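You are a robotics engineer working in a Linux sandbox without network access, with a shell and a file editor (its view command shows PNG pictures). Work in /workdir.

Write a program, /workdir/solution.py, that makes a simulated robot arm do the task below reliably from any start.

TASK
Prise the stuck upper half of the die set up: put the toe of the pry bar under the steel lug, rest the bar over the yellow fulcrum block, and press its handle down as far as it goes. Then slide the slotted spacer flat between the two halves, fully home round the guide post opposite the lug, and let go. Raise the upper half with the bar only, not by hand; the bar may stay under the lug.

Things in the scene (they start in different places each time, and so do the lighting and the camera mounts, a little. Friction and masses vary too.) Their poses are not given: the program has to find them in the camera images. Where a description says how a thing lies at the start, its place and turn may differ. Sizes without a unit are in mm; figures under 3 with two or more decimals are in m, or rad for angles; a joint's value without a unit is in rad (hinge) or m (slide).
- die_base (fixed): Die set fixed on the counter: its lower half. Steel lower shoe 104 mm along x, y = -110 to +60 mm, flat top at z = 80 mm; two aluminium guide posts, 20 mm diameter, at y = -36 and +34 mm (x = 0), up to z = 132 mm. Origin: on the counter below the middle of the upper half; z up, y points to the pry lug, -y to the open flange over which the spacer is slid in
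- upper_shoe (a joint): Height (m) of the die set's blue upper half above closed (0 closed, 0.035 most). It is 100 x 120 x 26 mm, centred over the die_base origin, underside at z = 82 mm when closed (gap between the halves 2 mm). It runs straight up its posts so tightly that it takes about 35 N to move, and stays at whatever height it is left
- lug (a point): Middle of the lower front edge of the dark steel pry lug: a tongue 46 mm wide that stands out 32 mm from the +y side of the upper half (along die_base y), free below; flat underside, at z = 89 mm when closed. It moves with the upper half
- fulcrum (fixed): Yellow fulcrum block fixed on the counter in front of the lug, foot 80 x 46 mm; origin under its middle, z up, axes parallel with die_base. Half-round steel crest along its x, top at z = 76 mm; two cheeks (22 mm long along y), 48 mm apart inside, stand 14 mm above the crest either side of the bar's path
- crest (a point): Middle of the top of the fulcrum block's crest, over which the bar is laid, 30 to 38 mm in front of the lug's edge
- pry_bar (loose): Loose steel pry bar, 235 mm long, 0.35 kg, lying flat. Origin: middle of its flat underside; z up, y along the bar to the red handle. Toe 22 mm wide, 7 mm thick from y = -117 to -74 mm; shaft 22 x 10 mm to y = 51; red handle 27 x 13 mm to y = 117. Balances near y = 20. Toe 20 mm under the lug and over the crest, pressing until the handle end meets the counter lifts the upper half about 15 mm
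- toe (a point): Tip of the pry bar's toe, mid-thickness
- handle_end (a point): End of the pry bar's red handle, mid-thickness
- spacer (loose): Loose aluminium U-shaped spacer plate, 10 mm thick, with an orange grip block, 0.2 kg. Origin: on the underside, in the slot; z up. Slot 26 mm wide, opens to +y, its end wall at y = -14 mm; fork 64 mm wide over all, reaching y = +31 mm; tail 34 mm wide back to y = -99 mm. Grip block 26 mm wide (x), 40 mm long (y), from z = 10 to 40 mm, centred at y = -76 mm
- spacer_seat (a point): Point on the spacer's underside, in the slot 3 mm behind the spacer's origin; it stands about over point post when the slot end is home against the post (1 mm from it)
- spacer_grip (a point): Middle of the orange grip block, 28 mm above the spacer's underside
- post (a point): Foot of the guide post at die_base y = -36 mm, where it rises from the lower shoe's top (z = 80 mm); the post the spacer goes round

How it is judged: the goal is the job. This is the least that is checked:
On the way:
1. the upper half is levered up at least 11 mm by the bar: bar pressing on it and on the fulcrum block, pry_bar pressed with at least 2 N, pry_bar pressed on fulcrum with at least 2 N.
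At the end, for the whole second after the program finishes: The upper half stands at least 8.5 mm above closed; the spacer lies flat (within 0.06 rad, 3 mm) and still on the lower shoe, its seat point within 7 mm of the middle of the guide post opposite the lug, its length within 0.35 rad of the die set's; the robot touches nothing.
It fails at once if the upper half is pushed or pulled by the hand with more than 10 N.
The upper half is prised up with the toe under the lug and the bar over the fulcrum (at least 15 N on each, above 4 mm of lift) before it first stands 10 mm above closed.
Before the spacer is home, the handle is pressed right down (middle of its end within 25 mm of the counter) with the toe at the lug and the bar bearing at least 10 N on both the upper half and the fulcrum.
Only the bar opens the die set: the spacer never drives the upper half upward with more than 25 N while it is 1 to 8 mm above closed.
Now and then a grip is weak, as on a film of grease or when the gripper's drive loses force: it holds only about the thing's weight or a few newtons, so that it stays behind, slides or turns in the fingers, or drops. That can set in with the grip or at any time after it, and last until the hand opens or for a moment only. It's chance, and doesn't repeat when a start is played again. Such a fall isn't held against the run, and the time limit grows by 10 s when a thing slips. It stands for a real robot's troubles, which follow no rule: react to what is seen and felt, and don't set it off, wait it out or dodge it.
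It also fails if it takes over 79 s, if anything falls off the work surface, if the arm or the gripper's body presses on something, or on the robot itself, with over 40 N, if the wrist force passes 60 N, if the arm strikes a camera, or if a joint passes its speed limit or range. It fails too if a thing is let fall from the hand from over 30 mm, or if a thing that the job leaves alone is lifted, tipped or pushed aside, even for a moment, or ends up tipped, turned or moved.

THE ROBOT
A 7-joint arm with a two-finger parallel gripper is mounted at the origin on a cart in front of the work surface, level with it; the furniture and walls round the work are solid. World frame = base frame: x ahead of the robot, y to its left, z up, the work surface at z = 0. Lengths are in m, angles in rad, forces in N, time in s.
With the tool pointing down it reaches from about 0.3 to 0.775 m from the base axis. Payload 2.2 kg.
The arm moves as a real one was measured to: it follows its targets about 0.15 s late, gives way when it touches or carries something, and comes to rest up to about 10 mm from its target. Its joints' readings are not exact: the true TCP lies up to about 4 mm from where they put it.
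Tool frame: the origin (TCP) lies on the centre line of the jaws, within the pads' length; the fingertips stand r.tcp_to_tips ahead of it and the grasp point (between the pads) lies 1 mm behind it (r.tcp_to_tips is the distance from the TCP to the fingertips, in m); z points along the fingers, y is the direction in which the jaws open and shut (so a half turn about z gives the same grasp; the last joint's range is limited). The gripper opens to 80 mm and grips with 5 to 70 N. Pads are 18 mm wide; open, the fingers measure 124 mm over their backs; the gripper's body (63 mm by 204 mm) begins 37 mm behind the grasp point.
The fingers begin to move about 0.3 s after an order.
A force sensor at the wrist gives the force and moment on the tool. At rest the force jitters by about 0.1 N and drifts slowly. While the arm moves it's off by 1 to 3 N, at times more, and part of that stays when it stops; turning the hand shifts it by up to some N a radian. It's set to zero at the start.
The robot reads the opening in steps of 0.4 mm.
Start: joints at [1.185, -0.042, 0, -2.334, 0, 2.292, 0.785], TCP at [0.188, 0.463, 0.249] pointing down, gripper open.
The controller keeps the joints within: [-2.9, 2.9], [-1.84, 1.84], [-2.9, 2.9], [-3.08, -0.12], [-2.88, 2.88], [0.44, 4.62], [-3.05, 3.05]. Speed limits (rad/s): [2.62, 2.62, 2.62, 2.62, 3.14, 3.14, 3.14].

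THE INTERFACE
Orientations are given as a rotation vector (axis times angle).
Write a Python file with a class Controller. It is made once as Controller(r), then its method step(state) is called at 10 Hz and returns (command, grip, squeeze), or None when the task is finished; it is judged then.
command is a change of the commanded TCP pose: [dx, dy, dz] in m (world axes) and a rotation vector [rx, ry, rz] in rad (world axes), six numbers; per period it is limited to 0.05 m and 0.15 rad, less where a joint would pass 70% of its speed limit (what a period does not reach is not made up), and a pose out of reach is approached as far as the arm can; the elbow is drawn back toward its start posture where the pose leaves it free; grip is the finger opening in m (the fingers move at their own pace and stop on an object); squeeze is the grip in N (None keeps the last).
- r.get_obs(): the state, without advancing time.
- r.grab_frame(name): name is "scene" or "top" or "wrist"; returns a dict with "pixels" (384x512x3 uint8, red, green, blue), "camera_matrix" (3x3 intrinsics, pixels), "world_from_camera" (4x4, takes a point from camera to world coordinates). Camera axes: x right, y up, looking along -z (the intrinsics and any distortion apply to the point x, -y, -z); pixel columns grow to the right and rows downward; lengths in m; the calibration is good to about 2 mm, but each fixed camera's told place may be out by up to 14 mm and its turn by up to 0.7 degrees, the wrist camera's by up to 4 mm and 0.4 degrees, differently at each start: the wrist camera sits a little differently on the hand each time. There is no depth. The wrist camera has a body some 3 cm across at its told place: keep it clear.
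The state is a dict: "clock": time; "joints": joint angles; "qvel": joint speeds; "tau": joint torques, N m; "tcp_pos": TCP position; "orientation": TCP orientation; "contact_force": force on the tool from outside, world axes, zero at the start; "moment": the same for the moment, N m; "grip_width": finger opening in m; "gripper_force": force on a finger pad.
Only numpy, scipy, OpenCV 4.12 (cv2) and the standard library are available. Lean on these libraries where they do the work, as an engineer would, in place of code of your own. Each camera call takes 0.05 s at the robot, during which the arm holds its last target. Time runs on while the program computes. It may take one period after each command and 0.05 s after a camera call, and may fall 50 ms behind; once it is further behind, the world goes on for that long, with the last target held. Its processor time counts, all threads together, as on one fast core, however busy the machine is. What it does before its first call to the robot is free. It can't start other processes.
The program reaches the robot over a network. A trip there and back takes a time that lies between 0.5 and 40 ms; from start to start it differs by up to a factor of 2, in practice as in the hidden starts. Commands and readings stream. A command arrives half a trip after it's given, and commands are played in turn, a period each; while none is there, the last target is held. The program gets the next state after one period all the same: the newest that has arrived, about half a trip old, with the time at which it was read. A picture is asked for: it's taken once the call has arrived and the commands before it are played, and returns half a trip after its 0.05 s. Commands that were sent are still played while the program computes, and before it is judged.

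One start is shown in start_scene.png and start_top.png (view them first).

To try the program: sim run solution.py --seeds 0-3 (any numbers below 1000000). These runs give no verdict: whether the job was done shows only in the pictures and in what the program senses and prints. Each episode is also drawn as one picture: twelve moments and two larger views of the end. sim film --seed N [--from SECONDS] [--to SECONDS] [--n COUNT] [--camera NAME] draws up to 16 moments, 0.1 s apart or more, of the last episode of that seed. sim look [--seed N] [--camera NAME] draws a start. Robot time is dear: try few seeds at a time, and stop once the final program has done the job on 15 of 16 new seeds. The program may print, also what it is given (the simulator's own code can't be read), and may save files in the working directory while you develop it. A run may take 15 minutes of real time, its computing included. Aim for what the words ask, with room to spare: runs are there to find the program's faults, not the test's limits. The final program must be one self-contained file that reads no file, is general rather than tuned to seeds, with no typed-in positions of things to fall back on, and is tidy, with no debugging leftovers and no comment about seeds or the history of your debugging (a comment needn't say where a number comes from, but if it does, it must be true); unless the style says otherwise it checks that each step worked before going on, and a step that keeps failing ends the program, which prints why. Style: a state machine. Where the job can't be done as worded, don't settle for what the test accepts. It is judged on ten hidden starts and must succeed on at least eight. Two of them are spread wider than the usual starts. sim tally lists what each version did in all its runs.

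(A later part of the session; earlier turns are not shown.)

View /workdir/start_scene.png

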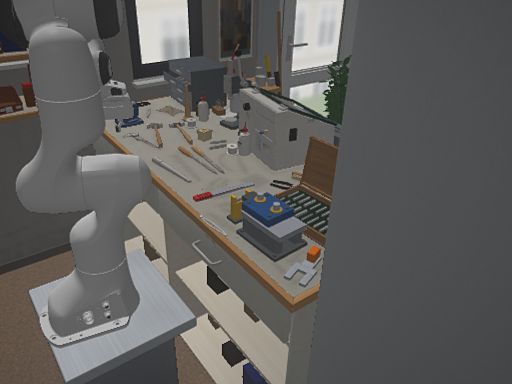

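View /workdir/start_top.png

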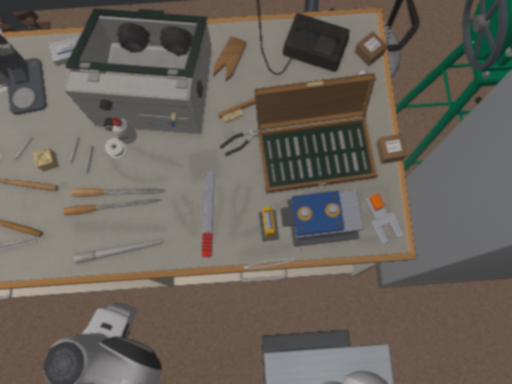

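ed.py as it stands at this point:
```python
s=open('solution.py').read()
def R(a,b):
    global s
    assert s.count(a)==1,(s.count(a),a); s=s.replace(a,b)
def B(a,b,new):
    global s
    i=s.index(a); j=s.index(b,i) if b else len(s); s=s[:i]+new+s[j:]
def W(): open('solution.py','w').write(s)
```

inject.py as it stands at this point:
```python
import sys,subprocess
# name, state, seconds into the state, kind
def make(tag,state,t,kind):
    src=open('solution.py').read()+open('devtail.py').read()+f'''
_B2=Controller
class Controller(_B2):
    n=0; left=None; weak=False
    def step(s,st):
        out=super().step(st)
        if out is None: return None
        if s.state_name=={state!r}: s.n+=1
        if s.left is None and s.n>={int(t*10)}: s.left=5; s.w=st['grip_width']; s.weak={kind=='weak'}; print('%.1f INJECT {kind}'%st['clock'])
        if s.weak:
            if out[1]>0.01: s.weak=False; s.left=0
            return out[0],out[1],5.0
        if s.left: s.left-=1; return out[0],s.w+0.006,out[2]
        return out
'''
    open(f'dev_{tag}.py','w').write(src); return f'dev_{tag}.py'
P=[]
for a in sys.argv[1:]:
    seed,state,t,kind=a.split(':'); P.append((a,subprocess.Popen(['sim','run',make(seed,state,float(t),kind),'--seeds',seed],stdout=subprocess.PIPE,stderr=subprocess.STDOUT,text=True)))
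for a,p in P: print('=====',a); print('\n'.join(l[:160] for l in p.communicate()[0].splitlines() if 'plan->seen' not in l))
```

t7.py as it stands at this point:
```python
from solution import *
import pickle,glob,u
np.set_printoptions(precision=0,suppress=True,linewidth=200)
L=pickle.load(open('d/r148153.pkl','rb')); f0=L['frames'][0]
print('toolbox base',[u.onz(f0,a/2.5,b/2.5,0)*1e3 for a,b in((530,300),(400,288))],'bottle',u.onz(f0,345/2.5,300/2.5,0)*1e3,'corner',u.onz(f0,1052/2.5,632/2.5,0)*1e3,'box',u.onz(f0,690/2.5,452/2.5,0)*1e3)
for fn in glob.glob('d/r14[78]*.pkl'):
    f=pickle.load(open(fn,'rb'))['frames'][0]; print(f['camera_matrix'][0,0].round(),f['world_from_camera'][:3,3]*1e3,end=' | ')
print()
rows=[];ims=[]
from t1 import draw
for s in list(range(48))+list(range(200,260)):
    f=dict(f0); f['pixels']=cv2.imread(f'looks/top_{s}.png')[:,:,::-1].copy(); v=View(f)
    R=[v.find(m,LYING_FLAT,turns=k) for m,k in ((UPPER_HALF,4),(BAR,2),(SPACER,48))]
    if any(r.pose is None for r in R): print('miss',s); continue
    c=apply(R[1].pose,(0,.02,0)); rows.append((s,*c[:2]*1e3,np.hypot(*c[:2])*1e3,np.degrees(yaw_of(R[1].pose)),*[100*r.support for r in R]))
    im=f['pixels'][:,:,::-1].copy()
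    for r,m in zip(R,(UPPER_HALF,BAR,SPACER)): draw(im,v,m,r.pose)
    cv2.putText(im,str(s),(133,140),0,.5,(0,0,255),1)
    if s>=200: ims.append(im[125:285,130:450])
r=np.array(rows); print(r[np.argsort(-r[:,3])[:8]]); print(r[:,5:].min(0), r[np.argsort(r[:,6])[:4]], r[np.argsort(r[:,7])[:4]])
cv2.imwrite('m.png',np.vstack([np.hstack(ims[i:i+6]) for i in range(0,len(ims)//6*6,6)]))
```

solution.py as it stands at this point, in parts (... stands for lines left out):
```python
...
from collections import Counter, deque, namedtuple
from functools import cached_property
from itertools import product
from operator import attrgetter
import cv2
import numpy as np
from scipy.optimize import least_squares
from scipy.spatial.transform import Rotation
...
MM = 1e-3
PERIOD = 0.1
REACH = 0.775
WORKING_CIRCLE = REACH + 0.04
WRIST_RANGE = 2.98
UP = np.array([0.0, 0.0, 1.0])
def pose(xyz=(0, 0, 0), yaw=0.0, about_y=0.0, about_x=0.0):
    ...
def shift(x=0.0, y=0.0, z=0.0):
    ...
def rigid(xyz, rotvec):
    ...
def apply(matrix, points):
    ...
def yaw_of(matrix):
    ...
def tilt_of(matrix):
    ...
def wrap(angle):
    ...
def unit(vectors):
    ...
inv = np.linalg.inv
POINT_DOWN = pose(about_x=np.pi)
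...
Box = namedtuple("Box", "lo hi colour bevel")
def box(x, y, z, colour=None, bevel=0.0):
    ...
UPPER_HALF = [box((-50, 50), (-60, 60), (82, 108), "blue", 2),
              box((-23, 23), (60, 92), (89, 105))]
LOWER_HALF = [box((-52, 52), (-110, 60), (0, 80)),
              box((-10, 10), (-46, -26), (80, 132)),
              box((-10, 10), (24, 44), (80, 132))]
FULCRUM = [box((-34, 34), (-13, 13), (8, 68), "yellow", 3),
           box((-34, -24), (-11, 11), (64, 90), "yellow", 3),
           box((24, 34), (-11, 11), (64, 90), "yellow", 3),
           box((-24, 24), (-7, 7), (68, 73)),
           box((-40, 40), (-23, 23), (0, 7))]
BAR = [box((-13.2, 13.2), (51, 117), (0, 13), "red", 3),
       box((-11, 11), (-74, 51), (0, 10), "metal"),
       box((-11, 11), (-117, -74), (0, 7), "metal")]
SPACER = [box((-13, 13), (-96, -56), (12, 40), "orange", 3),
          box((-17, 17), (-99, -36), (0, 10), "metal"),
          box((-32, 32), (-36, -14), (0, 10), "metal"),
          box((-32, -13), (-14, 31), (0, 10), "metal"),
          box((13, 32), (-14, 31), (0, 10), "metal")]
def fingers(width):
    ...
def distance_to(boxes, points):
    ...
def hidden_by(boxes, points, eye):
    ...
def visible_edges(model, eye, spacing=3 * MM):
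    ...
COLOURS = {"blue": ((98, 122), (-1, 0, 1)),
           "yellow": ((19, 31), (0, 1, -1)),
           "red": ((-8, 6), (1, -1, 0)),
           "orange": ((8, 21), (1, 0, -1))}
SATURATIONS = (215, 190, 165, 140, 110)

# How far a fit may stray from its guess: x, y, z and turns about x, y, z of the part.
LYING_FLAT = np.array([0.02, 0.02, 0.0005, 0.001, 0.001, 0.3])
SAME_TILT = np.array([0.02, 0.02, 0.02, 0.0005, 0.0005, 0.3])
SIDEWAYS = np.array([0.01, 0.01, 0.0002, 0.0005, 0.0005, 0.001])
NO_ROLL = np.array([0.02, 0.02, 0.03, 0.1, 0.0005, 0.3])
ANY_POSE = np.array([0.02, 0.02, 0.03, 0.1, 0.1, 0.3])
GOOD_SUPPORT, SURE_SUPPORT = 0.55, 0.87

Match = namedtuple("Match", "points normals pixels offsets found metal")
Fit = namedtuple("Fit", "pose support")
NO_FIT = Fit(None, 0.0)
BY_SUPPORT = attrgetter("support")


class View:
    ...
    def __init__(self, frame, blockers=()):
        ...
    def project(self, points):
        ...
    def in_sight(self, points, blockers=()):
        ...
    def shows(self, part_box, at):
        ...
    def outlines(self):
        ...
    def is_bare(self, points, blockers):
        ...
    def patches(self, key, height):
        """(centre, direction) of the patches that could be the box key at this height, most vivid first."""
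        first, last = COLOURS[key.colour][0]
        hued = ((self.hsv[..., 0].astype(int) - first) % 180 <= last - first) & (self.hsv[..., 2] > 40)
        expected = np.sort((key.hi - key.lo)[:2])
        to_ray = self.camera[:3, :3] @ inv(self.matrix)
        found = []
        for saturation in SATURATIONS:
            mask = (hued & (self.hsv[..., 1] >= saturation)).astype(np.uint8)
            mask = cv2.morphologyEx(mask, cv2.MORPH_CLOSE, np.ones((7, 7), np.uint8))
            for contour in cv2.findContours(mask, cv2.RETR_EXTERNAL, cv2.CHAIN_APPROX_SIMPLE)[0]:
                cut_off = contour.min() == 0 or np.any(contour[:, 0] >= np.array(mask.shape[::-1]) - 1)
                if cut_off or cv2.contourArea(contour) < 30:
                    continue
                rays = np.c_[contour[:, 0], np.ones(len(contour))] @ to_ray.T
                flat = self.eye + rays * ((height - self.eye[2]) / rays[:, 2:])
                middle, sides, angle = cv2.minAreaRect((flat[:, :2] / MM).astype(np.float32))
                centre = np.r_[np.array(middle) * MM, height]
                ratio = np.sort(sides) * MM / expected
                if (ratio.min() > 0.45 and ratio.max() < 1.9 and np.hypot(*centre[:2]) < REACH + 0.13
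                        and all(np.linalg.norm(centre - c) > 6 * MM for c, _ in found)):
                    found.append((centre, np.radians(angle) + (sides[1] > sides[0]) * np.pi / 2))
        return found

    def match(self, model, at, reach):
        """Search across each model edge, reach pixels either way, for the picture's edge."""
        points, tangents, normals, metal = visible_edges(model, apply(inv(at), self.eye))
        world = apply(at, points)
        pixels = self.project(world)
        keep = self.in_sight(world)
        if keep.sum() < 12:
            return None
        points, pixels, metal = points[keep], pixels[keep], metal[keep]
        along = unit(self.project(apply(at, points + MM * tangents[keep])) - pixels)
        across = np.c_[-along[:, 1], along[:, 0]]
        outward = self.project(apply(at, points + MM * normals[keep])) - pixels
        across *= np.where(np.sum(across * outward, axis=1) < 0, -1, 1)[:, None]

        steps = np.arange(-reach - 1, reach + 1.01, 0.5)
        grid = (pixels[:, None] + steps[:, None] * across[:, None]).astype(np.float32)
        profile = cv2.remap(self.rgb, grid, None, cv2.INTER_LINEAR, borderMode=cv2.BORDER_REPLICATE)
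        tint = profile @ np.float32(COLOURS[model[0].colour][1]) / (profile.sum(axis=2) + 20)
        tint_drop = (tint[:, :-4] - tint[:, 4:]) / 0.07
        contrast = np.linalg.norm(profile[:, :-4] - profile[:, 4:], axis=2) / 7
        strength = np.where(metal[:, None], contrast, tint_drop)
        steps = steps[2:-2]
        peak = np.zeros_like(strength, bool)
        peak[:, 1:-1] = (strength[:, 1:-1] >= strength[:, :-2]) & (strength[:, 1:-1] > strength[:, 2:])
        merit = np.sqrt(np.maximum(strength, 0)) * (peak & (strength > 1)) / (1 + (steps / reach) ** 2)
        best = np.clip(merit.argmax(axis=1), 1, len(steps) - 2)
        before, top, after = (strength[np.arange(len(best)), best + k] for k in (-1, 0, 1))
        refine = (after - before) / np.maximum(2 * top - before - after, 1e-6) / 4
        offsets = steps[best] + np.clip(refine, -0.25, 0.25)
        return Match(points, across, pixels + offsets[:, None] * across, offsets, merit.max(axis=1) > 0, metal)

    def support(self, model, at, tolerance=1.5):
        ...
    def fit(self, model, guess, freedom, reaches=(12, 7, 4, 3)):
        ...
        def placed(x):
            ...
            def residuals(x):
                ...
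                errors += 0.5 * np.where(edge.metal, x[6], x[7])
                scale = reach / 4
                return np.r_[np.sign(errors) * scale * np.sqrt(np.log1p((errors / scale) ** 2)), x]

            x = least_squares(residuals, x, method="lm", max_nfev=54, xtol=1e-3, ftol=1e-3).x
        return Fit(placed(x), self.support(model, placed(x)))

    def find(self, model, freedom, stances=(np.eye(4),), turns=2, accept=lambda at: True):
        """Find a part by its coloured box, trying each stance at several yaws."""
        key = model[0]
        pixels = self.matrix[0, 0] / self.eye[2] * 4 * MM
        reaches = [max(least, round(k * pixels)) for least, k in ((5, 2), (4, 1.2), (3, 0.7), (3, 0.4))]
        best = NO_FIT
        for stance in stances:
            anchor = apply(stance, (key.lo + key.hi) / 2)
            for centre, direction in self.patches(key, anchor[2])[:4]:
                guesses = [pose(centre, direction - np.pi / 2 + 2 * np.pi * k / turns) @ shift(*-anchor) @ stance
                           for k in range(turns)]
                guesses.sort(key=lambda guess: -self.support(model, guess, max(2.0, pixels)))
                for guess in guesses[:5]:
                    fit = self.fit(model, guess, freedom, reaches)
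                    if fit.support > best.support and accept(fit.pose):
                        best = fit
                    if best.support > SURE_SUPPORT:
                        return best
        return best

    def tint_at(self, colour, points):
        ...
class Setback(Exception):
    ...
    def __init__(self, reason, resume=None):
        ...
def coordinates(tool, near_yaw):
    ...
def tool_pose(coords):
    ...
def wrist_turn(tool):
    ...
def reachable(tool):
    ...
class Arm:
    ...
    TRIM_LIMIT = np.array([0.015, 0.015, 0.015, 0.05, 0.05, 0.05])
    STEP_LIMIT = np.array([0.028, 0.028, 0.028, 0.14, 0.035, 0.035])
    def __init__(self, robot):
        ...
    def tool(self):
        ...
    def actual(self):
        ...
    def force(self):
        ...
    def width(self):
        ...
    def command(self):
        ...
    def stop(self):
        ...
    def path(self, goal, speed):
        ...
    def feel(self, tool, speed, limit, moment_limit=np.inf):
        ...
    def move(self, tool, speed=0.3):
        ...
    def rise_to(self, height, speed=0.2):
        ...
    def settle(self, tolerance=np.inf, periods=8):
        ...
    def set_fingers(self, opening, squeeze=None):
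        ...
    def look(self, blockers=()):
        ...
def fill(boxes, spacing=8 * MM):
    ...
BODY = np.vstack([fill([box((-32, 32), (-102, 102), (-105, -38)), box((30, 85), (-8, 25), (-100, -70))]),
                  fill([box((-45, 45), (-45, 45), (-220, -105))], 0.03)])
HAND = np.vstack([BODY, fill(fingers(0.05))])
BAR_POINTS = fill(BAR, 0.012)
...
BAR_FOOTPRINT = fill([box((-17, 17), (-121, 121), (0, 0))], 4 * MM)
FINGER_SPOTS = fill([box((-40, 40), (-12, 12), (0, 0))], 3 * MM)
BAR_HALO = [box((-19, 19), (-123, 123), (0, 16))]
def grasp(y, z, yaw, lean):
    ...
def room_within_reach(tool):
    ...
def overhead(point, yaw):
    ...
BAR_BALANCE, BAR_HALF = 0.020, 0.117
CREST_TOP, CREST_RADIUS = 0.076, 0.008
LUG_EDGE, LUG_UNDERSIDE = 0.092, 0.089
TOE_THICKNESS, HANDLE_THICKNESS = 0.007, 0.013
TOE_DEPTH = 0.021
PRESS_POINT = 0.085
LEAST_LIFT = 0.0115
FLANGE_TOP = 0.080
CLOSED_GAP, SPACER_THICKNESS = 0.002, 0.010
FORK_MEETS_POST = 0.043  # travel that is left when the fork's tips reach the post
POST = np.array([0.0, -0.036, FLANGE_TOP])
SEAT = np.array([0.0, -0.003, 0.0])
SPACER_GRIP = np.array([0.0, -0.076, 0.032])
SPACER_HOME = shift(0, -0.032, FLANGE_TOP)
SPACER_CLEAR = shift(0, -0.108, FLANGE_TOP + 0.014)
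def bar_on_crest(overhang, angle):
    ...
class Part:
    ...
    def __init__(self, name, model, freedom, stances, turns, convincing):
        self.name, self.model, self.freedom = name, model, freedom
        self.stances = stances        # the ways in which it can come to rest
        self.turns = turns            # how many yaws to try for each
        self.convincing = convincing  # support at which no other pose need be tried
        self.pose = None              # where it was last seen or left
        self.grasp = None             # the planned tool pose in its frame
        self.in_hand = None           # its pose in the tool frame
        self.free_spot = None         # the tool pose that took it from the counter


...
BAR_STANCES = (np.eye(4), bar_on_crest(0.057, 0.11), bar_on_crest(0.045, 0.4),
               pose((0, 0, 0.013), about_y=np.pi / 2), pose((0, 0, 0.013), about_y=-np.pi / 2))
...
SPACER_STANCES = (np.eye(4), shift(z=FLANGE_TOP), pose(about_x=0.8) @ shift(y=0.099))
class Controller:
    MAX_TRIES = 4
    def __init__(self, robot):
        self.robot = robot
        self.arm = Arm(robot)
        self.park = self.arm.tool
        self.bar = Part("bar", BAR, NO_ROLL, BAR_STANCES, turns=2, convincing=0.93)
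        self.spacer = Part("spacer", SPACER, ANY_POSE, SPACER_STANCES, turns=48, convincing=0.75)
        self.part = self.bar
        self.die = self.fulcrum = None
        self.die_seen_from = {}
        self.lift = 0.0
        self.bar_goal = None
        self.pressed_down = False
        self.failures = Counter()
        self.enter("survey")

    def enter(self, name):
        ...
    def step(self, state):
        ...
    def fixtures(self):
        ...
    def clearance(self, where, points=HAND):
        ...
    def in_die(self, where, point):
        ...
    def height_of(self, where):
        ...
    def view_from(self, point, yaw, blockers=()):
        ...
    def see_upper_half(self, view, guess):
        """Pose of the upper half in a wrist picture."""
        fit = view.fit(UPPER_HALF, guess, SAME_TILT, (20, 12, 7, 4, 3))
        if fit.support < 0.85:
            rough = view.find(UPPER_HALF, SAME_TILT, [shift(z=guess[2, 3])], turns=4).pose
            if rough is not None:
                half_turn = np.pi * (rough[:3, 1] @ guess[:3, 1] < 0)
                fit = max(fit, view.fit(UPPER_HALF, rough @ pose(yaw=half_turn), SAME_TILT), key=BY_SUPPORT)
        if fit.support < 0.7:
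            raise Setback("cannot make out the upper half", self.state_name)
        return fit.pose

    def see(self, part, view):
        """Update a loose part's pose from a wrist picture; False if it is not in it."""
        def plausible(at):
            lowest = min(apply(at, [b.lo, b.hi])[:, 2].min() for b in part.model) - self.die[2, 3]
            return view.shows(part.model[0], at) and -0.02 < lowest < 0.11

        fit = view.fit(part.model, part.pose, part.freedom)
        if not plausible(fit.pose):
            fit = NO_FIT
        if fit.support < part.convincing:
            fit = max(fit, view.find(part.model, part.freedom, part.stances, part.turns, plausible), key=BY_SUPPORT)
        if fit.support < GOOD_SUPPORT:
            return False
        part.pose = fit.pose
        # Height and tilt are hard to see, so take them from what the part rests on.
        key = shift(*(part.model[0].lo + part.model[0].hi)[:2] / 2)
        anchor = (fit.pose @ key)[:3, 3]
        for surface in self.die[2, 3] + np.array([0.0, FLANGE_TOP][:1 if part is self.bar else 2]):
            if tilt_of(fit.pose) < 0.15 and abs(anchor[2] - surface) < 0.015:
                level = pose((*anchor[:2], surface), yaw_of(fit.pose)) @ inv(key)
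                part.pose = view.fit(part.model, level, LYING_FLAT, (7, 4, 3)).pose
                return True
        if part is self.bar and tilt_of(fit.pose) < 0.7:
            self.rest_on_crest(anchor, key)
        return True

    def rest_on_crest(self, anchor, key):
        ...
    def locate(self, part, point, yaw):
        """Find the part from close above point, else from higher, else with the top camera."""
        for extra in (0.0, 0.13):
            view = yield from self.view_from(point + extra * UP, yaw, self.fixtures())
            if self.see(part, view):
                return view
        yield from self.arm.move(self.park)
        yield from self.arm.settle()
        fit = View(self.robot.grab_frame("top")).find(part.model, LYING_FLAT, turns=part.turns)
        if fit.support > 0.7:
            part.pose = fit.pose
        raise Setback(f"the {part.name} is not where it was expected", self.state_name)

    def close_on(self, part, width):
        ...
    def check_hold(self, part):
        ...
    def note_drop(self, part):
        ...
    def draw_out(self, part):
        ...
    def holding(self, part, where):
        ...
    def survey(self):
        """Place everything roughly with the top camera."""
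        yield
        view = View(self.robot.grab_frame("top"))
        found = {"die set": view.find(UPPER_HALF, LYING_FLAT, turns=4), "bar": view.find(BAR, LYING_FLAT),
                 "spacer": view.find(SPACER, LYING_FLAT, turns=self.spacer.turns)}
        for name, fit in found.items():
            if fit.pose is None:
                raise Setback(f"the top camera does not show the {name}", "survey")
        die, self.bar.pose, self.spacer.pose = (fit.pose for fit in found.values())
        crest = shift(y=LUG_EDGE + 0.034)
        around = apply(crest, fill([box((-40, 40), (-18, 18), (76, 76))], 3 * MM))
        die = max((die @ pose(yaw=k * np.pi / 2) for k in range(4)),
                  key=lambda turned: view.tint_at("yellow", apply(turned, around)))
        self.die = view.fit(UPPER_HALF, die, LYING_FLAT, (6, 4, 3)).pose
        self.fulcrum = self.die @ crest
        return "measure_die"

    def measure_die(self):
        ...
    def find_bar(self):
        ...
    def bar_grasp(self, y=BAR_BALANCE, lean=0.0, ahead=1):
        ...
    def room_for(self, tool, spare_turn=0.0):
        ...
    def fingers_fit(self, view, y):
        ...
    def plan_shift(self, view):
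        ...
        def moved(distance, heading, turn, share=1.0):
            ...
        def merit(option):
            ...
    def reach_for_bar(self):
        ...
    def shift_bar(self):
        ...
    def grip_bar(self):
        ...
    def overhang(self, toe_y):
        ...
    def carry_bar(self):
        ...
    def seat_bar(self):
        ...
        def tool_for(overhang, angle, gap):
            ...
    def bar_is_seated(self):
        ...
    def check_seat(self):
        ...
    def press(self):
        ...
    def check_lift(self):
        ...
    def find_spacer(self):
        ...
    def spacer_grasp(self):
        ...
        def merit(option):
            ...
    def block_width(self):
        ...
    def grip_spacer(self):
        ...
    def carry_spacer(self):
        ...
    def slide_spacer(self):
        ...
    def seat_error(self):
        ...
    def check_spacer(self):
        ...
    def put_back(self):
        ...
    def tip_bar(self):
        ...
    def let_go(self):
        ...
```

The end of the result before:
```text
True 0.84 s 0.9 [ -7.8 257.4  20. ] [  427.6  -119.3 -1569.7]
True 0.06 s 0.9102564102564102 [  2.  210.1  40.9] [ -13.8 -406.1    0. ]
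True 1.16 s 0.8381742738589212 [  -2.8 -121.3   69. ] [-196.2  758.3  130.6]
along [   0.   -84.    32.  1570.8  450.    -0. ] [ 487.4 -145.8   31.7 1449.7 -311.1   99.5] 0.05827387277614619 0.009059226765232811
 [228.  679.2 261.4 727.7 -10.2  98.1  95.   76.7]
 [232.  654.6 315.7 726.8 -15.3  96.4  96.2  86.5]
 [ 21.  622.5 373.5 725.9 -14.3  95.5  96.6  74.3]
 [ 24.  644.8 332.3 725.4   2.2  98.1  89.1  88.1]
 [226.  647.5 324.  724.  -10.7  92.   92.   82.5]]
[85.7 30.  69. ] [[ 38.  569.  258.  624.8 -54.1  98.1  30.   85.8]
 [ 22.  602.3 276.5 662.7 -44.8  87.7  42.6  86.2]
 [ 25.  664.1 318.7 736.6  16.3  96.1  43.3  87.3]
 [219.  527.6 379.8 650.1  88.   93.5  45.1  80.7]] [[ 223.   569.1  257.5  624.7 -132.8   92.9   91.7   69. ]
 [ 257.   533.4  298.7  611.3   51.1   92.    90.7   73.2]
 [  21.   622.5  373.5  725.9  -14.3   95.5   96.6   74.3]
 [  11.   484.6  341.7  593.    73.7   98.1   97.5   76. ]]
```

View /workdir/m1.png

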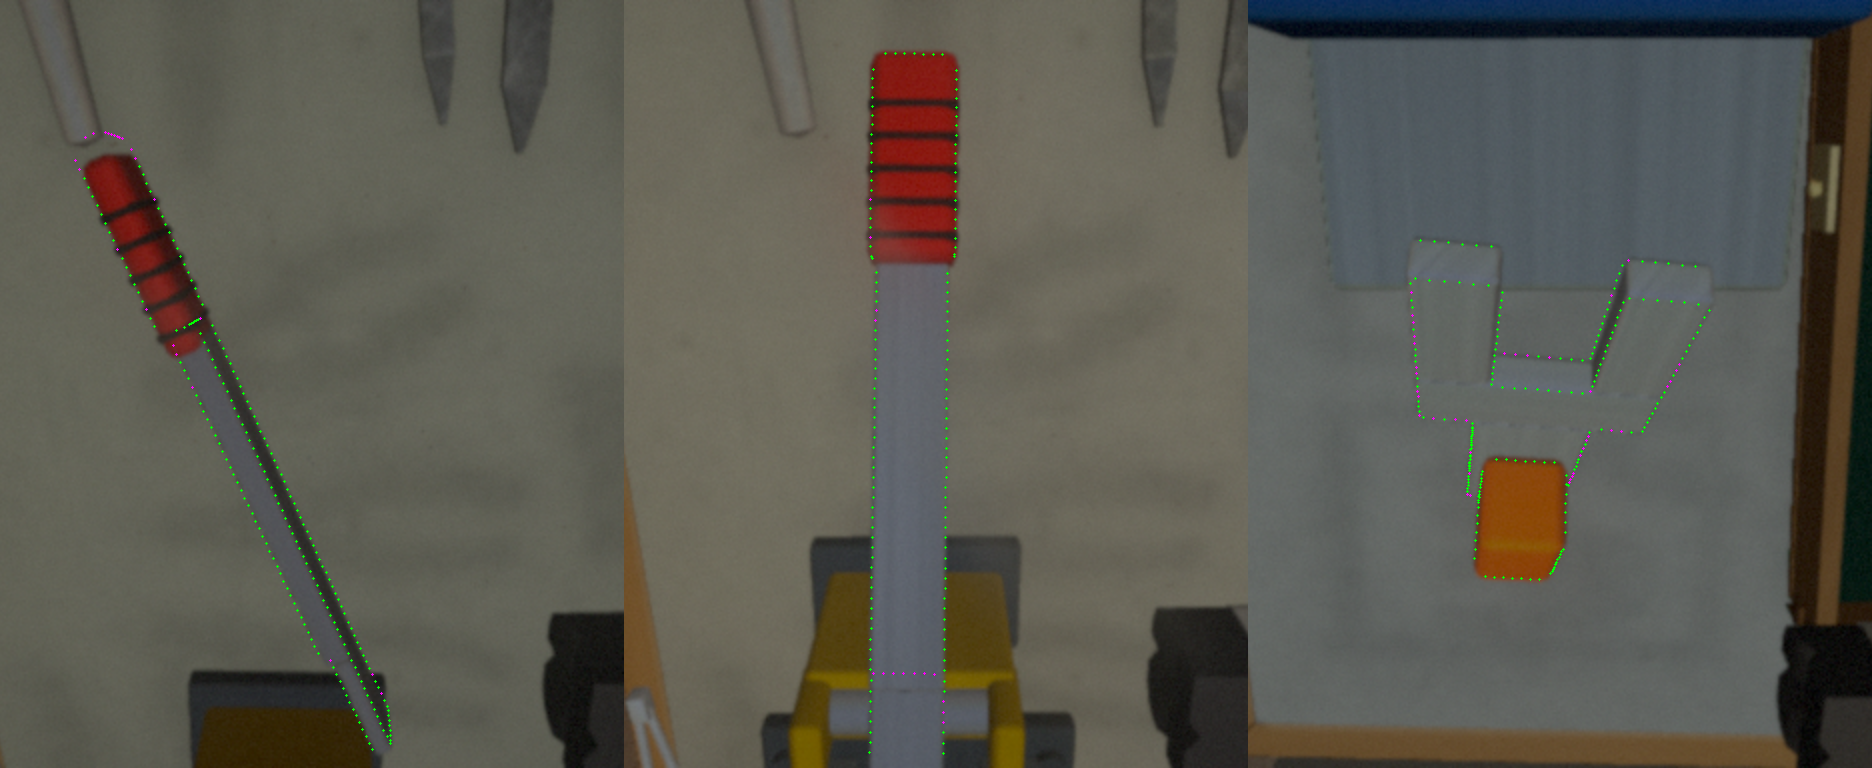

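```bash
cd /workdir; python3 - <<'E'
from ed import *
B("                if (ratio.min() > 0.45","    def match(",'''                if ratio.min() > 0.45 and ratio.max() < 1.9 and np.hypot(*centre[:2]) < REACH + 0.13:
                    direction = np.radians(angle) + (sides[1] > sides[0]) * np.pi / 2
                    patch = Patch(centre, direction, np.abs(np.log(ratio)).sum())
                    twins = [k for k, p in enumerate(found) if np.linalg.norm(p.centre - centre) < 8 * MM]
                    if not twins:
                        found.append(patch)
                    elif patch.misfit < found[twins[0]].misfit:
                        found[twins[0]] = patch
        return found

''')
R('"""(centre, direction) of the patches that could be','"""The patches of colour that could be')
R('Match = namedtuple','Patch = namedtuple("Patch", "centre direction misfit")\nMatch = namedtuple')
R('stances=(np.eye(4),), turns=2, accept','turns, stances=(np.eye(4),), accept')
R('trying each stance at several yaws."""','trying each stance at these turns from its long side."""')
R("for centre, direction in self.patches","for centre, direction, _ in self.patches")
R('''direction - np.pi / 2 + 2 * np.pi * k / turns) @ shift(*-anchor) @ stance
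                           for k in range(turns)]''','''direction - np.pi / 2 + turn) @ shift(*-anchor) @ stance for turn in turns]''')
R("GOOD_SUPPORT, SURE",'''QUARTER_TURNS = np.arange(4) * np.pi / 2
END_FOR_END = np.add.outer([0, np.pi], [0, -0.06, 0.06, -0.12, 0.12]).ravel()
ALL_ROUND = np.arange(48) * np.pi / 24
GOOD_SUPPORT, SURE''')
R("QUARTER_TURNS = ","\n# The yaws at which a part is tried on a patch of its colour.\nQUARTER_TURNS = ")
R("GOOD_SUPPORT, SURE","\n# Shares of a model's edges that the picture confirms.\nGOOD_SUPPORT, SURE")
R("turns=2, conv","END_FOR_END, conv"); R("turns=48, conv","ALL_ROUND, conv")
R("# how many yaws to try for each","# the yaws to try for each")
R("view.find(UPPER_HALF, SAME_TILT, [shift(z=guess[2, 3])], turns=4)","view.find(UPPER_HALF, SAME_TILT, QUARTER_TURNS, [shift(z=guess[2, 3])])")
R("part.freedom, part.stances, part.turns, plausible","part.freedom, part.turns, part.stances, plausible")
R("LYING_FLAT, turns=part.turns","LYING_FLAT, part.turns")
B('        found = {"die set"','        for name, fit in','''        found = {"die set": view.find(UPPER_HALF, LYING_FLAT, QUARTER_TURNS),
                 "bar": view.find(BAR, LYING_FLAT, self.bar.turns),
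                 "spacer": view.find(SPACER, LYING_FLAT, self.spacer.turns)}
''')
R("pose(yaw=k * np.pi / 2) for k in range(4))","pose(yaw=turn) for turn in QUARTER_TURNS)")
W()
E
sed -i 's/turns=k) for m,k in ((UPPER_HALF,4),(BAR,2),(SPACER,48))/k) for m,k in ((UPPER_HALF,QUARTER_TURNS),(BAR,END_FOR_END),(SPACER,ALL_ROUND))/' t7.py; python3 t7.py | tail -8
python3 inject.py 300:carry_bar:2.2:drop 301:seat_bar:2.3:drop 302:carry_spacer:2.0:drop 304:carry_spacer:0.3:weak
```

```text
 [  24.   644.8  332.3  725.4    2.2   98.1   89.1   88.1]]
[86.4 67.1 68.2] [[ 38.  566.2 264.8 625.1 -61.5  98.1  67.1  86.2]
 [ 32.  556.9 268.8 618.4 -70.9  97.8  76.4  93.9]
 [ 31.  581.9 325.6 666.8 -88.6  96.1  80.6  80. ]
 [253.  527.4 324.8 619.4 107.7  96.8  81.9  89.3]] [[ 223.   569.1  257.5  624.7 -132.8   92.9   91.7   68.2]
 [ 257.   533.4  298.6  611.4   51.1   92.2   91.1   73.6]
 [  21.   622.5  373.5  725.9  -14.3   95.5   96.6   73.6]
 [  11.   484.6  341.8  593.    73.7   98.1   97.    76. ]]
===== 300:carry_bar:2.2:drop
seed 300: ran (95.67 s, 1.12 s of it while the program computed)
  peaks (forces smoothed over 0.04 s; joint_speed as a share of its limit): {'wrist_N': 26.15, 'joint_speed': 0.5}
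  printed:
    0.2 survey 
    3.5 measure_die die [496.6  47.6  -1.4] [-74.4  -0.    0.1] ful [  0.2 130.9   0. ]
       shift [ 62.8 -16.9  -0. ] [ 0.  0. -0.] grasp [  0. -60.   8.] [1570.8    0.    -0. ] room 28 com [508.1 257.3  -1.5]
    6.2 find_bar toe [128.2 245.6  -0.1] end [-97.8 184.7  -0. ]
    /workdir/d/r15676540.pkl
    12.8 shift_bar 
    15.4 find_bar toe [129.1 312.6  -0.1] end [-96.6 251.   -0.1]
    19.9 s, carry_bar: the bar slipped out of the fingers
    22.0 let_go 
    23.1 find_bar toe [128.5 315.8  -0.1] end [-97.1 253.7  -0. ]
    28.6 INJECT drop
    29.6 s, carry_bar: the bar slipped out of the fingers
    31.3 let_go 
    32.5 find_bar toe [137.8 251.4  -0. ] end [-68.9 361.   -0. ]
    42.5 s, seat_bar: the toe did not find its way over the crest and under the lug
    42.5 seat_bar 
    44.2 s, put_back: ran into something
    44.2 put_back 
    46.9 put_back 
    48.9 let_go 
    50.3 find_bar toe [149.8 255.3   0.3] end [-61.3 356.1   0.3]
    59.9 s, seat_bar: the toe did not find its way over the crest and under the lug
    59.9 seat_bar 
    63.3 put_back 
    65.3 let_go 
    66.6 find_bar toe [153.1 257.9   0.2] end [-58.9 357.    0.2]
    76.2 s, seat_bar: the toe did not find its way over the crest and under the lug
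    76.2 seat_bar 
    77.8 s, put_back: ran into something
    77.8 put_back 
    79.0 s, put_back: ran into something
    79.0 put_back 
    81.4 put_back 
    83.4 let_go 
    84.7 find_bar toe [162.9 262.2   0.4] end [-52.6 353.2   0.3]
    94.3 s, seat_bar: the toe did not find its way over the crest and under the lug
    Giving up: seat_bar failed 4 times.
    94.3 END seat inf [  19.7 -245.9    0. ] [1210.5    0.2   -0. ]
seed 300 drawn, picture: /workdir/pics/film_30_300.png
1 run
===== 301:seat_bar:2.3:drop
seed 301: ran (81.0 s, 1.19 s of it while the program computed)
  peaks (forces smoothed over 0.04 s; joint_speed as a share of its limit): {'wrist_N': 30.87, 'joint_speed': 0.45}
  printed:
    0.2 survey 
    3.6 measure_die die [481.5 112.1  -2.5] [-21.3  -0.   -0. ] ful [  0.1 128.5  -0. ]
       shift [ 14.4 -63.4   0. ] [0. 0. 0.] grasp [  0. -30.   8.] [1570.8    0.    -0. ] room 26 com [585.9 316.1  -2.5]
    6.8 find_bar toe [ 27.  322.1   0. ] end [151.8 124.1  -0. ]
    /workdir/d/r15675956.pkl
    12.8 shift_bar 
    15.5 find_bar toe [-18.3 367.1   0. ] end [105.4 168.5   0. ]
    25.8 INJECT drop
    26.8 s, seat_bar: the bar slipped out of the fingers
    26.8 seat_bar 
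    28.6 let_go 
    30.0 find_bar toe [ 1.8 87.5 83.1] end [  1.2 318.1  43.3]
    41.4 seat_bar 
    43.4 check_seat toe [-4.4 69.1 82.6] end [ -1.6 301.7  56.9]
    47.9 press 
    51.4 check_lift lift 21.3 across-along [ 0.8  3.9 -0. ] [-0.3 -0.1  0. ]
    53.7 find_spacer sp [ -42.3 -305.6    0.7] [-2806.5     0.1     0.1] grasp [  0. -76.  32.] [1570.8    0.    -0. ] clr 60
    58.7 s, carry_spacer: the spacer has slipped in the hand
    60.3 s, put_back: the spacer slipped out of the fingers
    60.3 put_back 
    62.0 let_go 
    63.3 find_spacer sp [ -54.6 -270.4    0.9] [-2785.2    -0.      0. ] grasp [  0. -76.  32.] [1570.8    0.    -0. ] clr 24
       at post: x 0.3..0.8 z 84.5..84.5 Fmax [0.9 8.4 4.1] F end [ 0.4 -0.1  2.3]
    77.1 slide_spacer sp [  0.2 -31.2  83.5] [-1.4 -3.4 -1.8] grasp [  0. -76.  32.] [1570.8    0.    -0. ] clr 26
    Done: the die set is open and the spacer is home.
    79.6 END seat 0.3 [  0.4 -33.1  79.9] [-10.8  -0.2   0. ]
seed 301 drawn, picture: /workdir/pics/film_32_301.png
1 run
===== 302:carry_spacer:2.0:drop
seed 302: ran (69.42 s, 2.02 s of it while the program computed)
  peaks (forces smoothed over 0.04 s; joint_speed as a share of its limit): {'wrist_N': 30.84, 'joint_speed': 0.39}
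  printed:
    0.2 survey 
    3.2 measure_die die [499.1  58.   -2.4] [15.9  0.   0.1] ful [ -0.2 126.4   0. ]
       shift [-33.8  -9.   -0. ] [ 0.  0. -0.] grasp [  0. -60.   8.] [1570.8    0.    -0. ] room 35 com [650.1 325.2  -2.4]
    5.4 find_bar toe [119.8 132.4   0. ] end [180.2 358.5  -0. ]
    /workdir/d/r15675832.pkl
    11.5 shift_bar 
    14.3 find_bar toe [ 81.4 130.6   0.1] end [139.9 357.1   0.1]
    25.7 seat_bar 
    27.7 check_seat toe [-2.9 69.4 81.6] end [ -1.9 302.3  58.8]
    32.9 press 
    36.4 check_lift lift 20.9 across-along [-3.3  5.5 -0. ] [ 1.5 -0.1 -0. ]
    38.6 find_spacer sp [ -24.2 -199.3    1. ] [-1126.2     0.1     0.3] grasp [  0. -76.  32.] [ 0.  0. -0.] clr 49
    44.6 INJECT drop
    45.6 s, carry_spacer: the spacer slipped out of the fingers
    47.3 let_go 
    49.7 find_spacer sp [  -4.6 -121.9   68.8] [-112.1   97.   755.8] grasp [  0. -84.  32.] [1570.8  450.    -0. ] clr 58
       at post: x 1.0..1.7 z 83.9..84.5 Fmax [2.4 5.3 3.5] F end [0.5 0.1 2. ]
    64.7 slide_spacer sp [  0.1 -31.2  84. ] [-0.   0.3 -0.5] grasp [  0. -84.  32.] [1570.8  450.    -0. ] clr 12
    Done: the die set is open and the spacer is home.
    68.0 END seat 0.3 [ -0.1 -32.7  80. ] [-2.6 -0.2 -0.1]
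seed 302 drawn, picture: /workdir/pics/film_29_302.png
1 run
===== 304:carry_spacer:0.3:weak
seed 304: ran (49.74 s, 1.57 s of it while the program computed)
  peaks (forces smoothed over 0.04 s; joint_speed as a share of its limit): {'wrist_N': 32.68, 'joint_speed': 0.5}
  printed:
    0.2 survey 
    4.0 measure_die die [487.2  22.8  -4.3] [38.  -0.   0.1] ful [  0.  130.7  -0. ]
    7.3 find_bar toe [ 27.3 453.7   0.1] end [115.5 236.9   0.1]
    /workdir/d/r15678167.pkl
    20.1 seat_bar 
    21.7 check_seat toe [-1.4 69.3 82.2] end [ -1.3 302.1  58.8]
    27.0 press 
    30.5 check_lift lift 22.9 across-along [ 5.3  1.4 -0. ] [-0.2 -0.1 -0. ]
    33.0 find_spacer sp [  -6.8 -237.4    1. ] [-1795.3    -0.1     0.3] grasp [  0. -76.  32.] [ 0.  0. -0.] clr 82
    37.3 INJECT weak
       at post: x -0.3..0.4 z 85.0..86.2 Fmax [1.4 7.4 5.9] F end [-0.2 -0.3  2.6]
    45.8 slide_spacer sp [  1.  -32.3  82.8] [-1.4 -3.1 -2.8] grasp [  0. -76.  32.] [ 0.  0. -0.] clr 1
    Done: the die set is open and the spacer is home.
    48.3 END seat 1.2 [  1.3 -32.9  79.9] [-12.7  -0.   -0. ]
seed 304 drawn, picture: /workdir/pics/film_31_304.png
1 run
```

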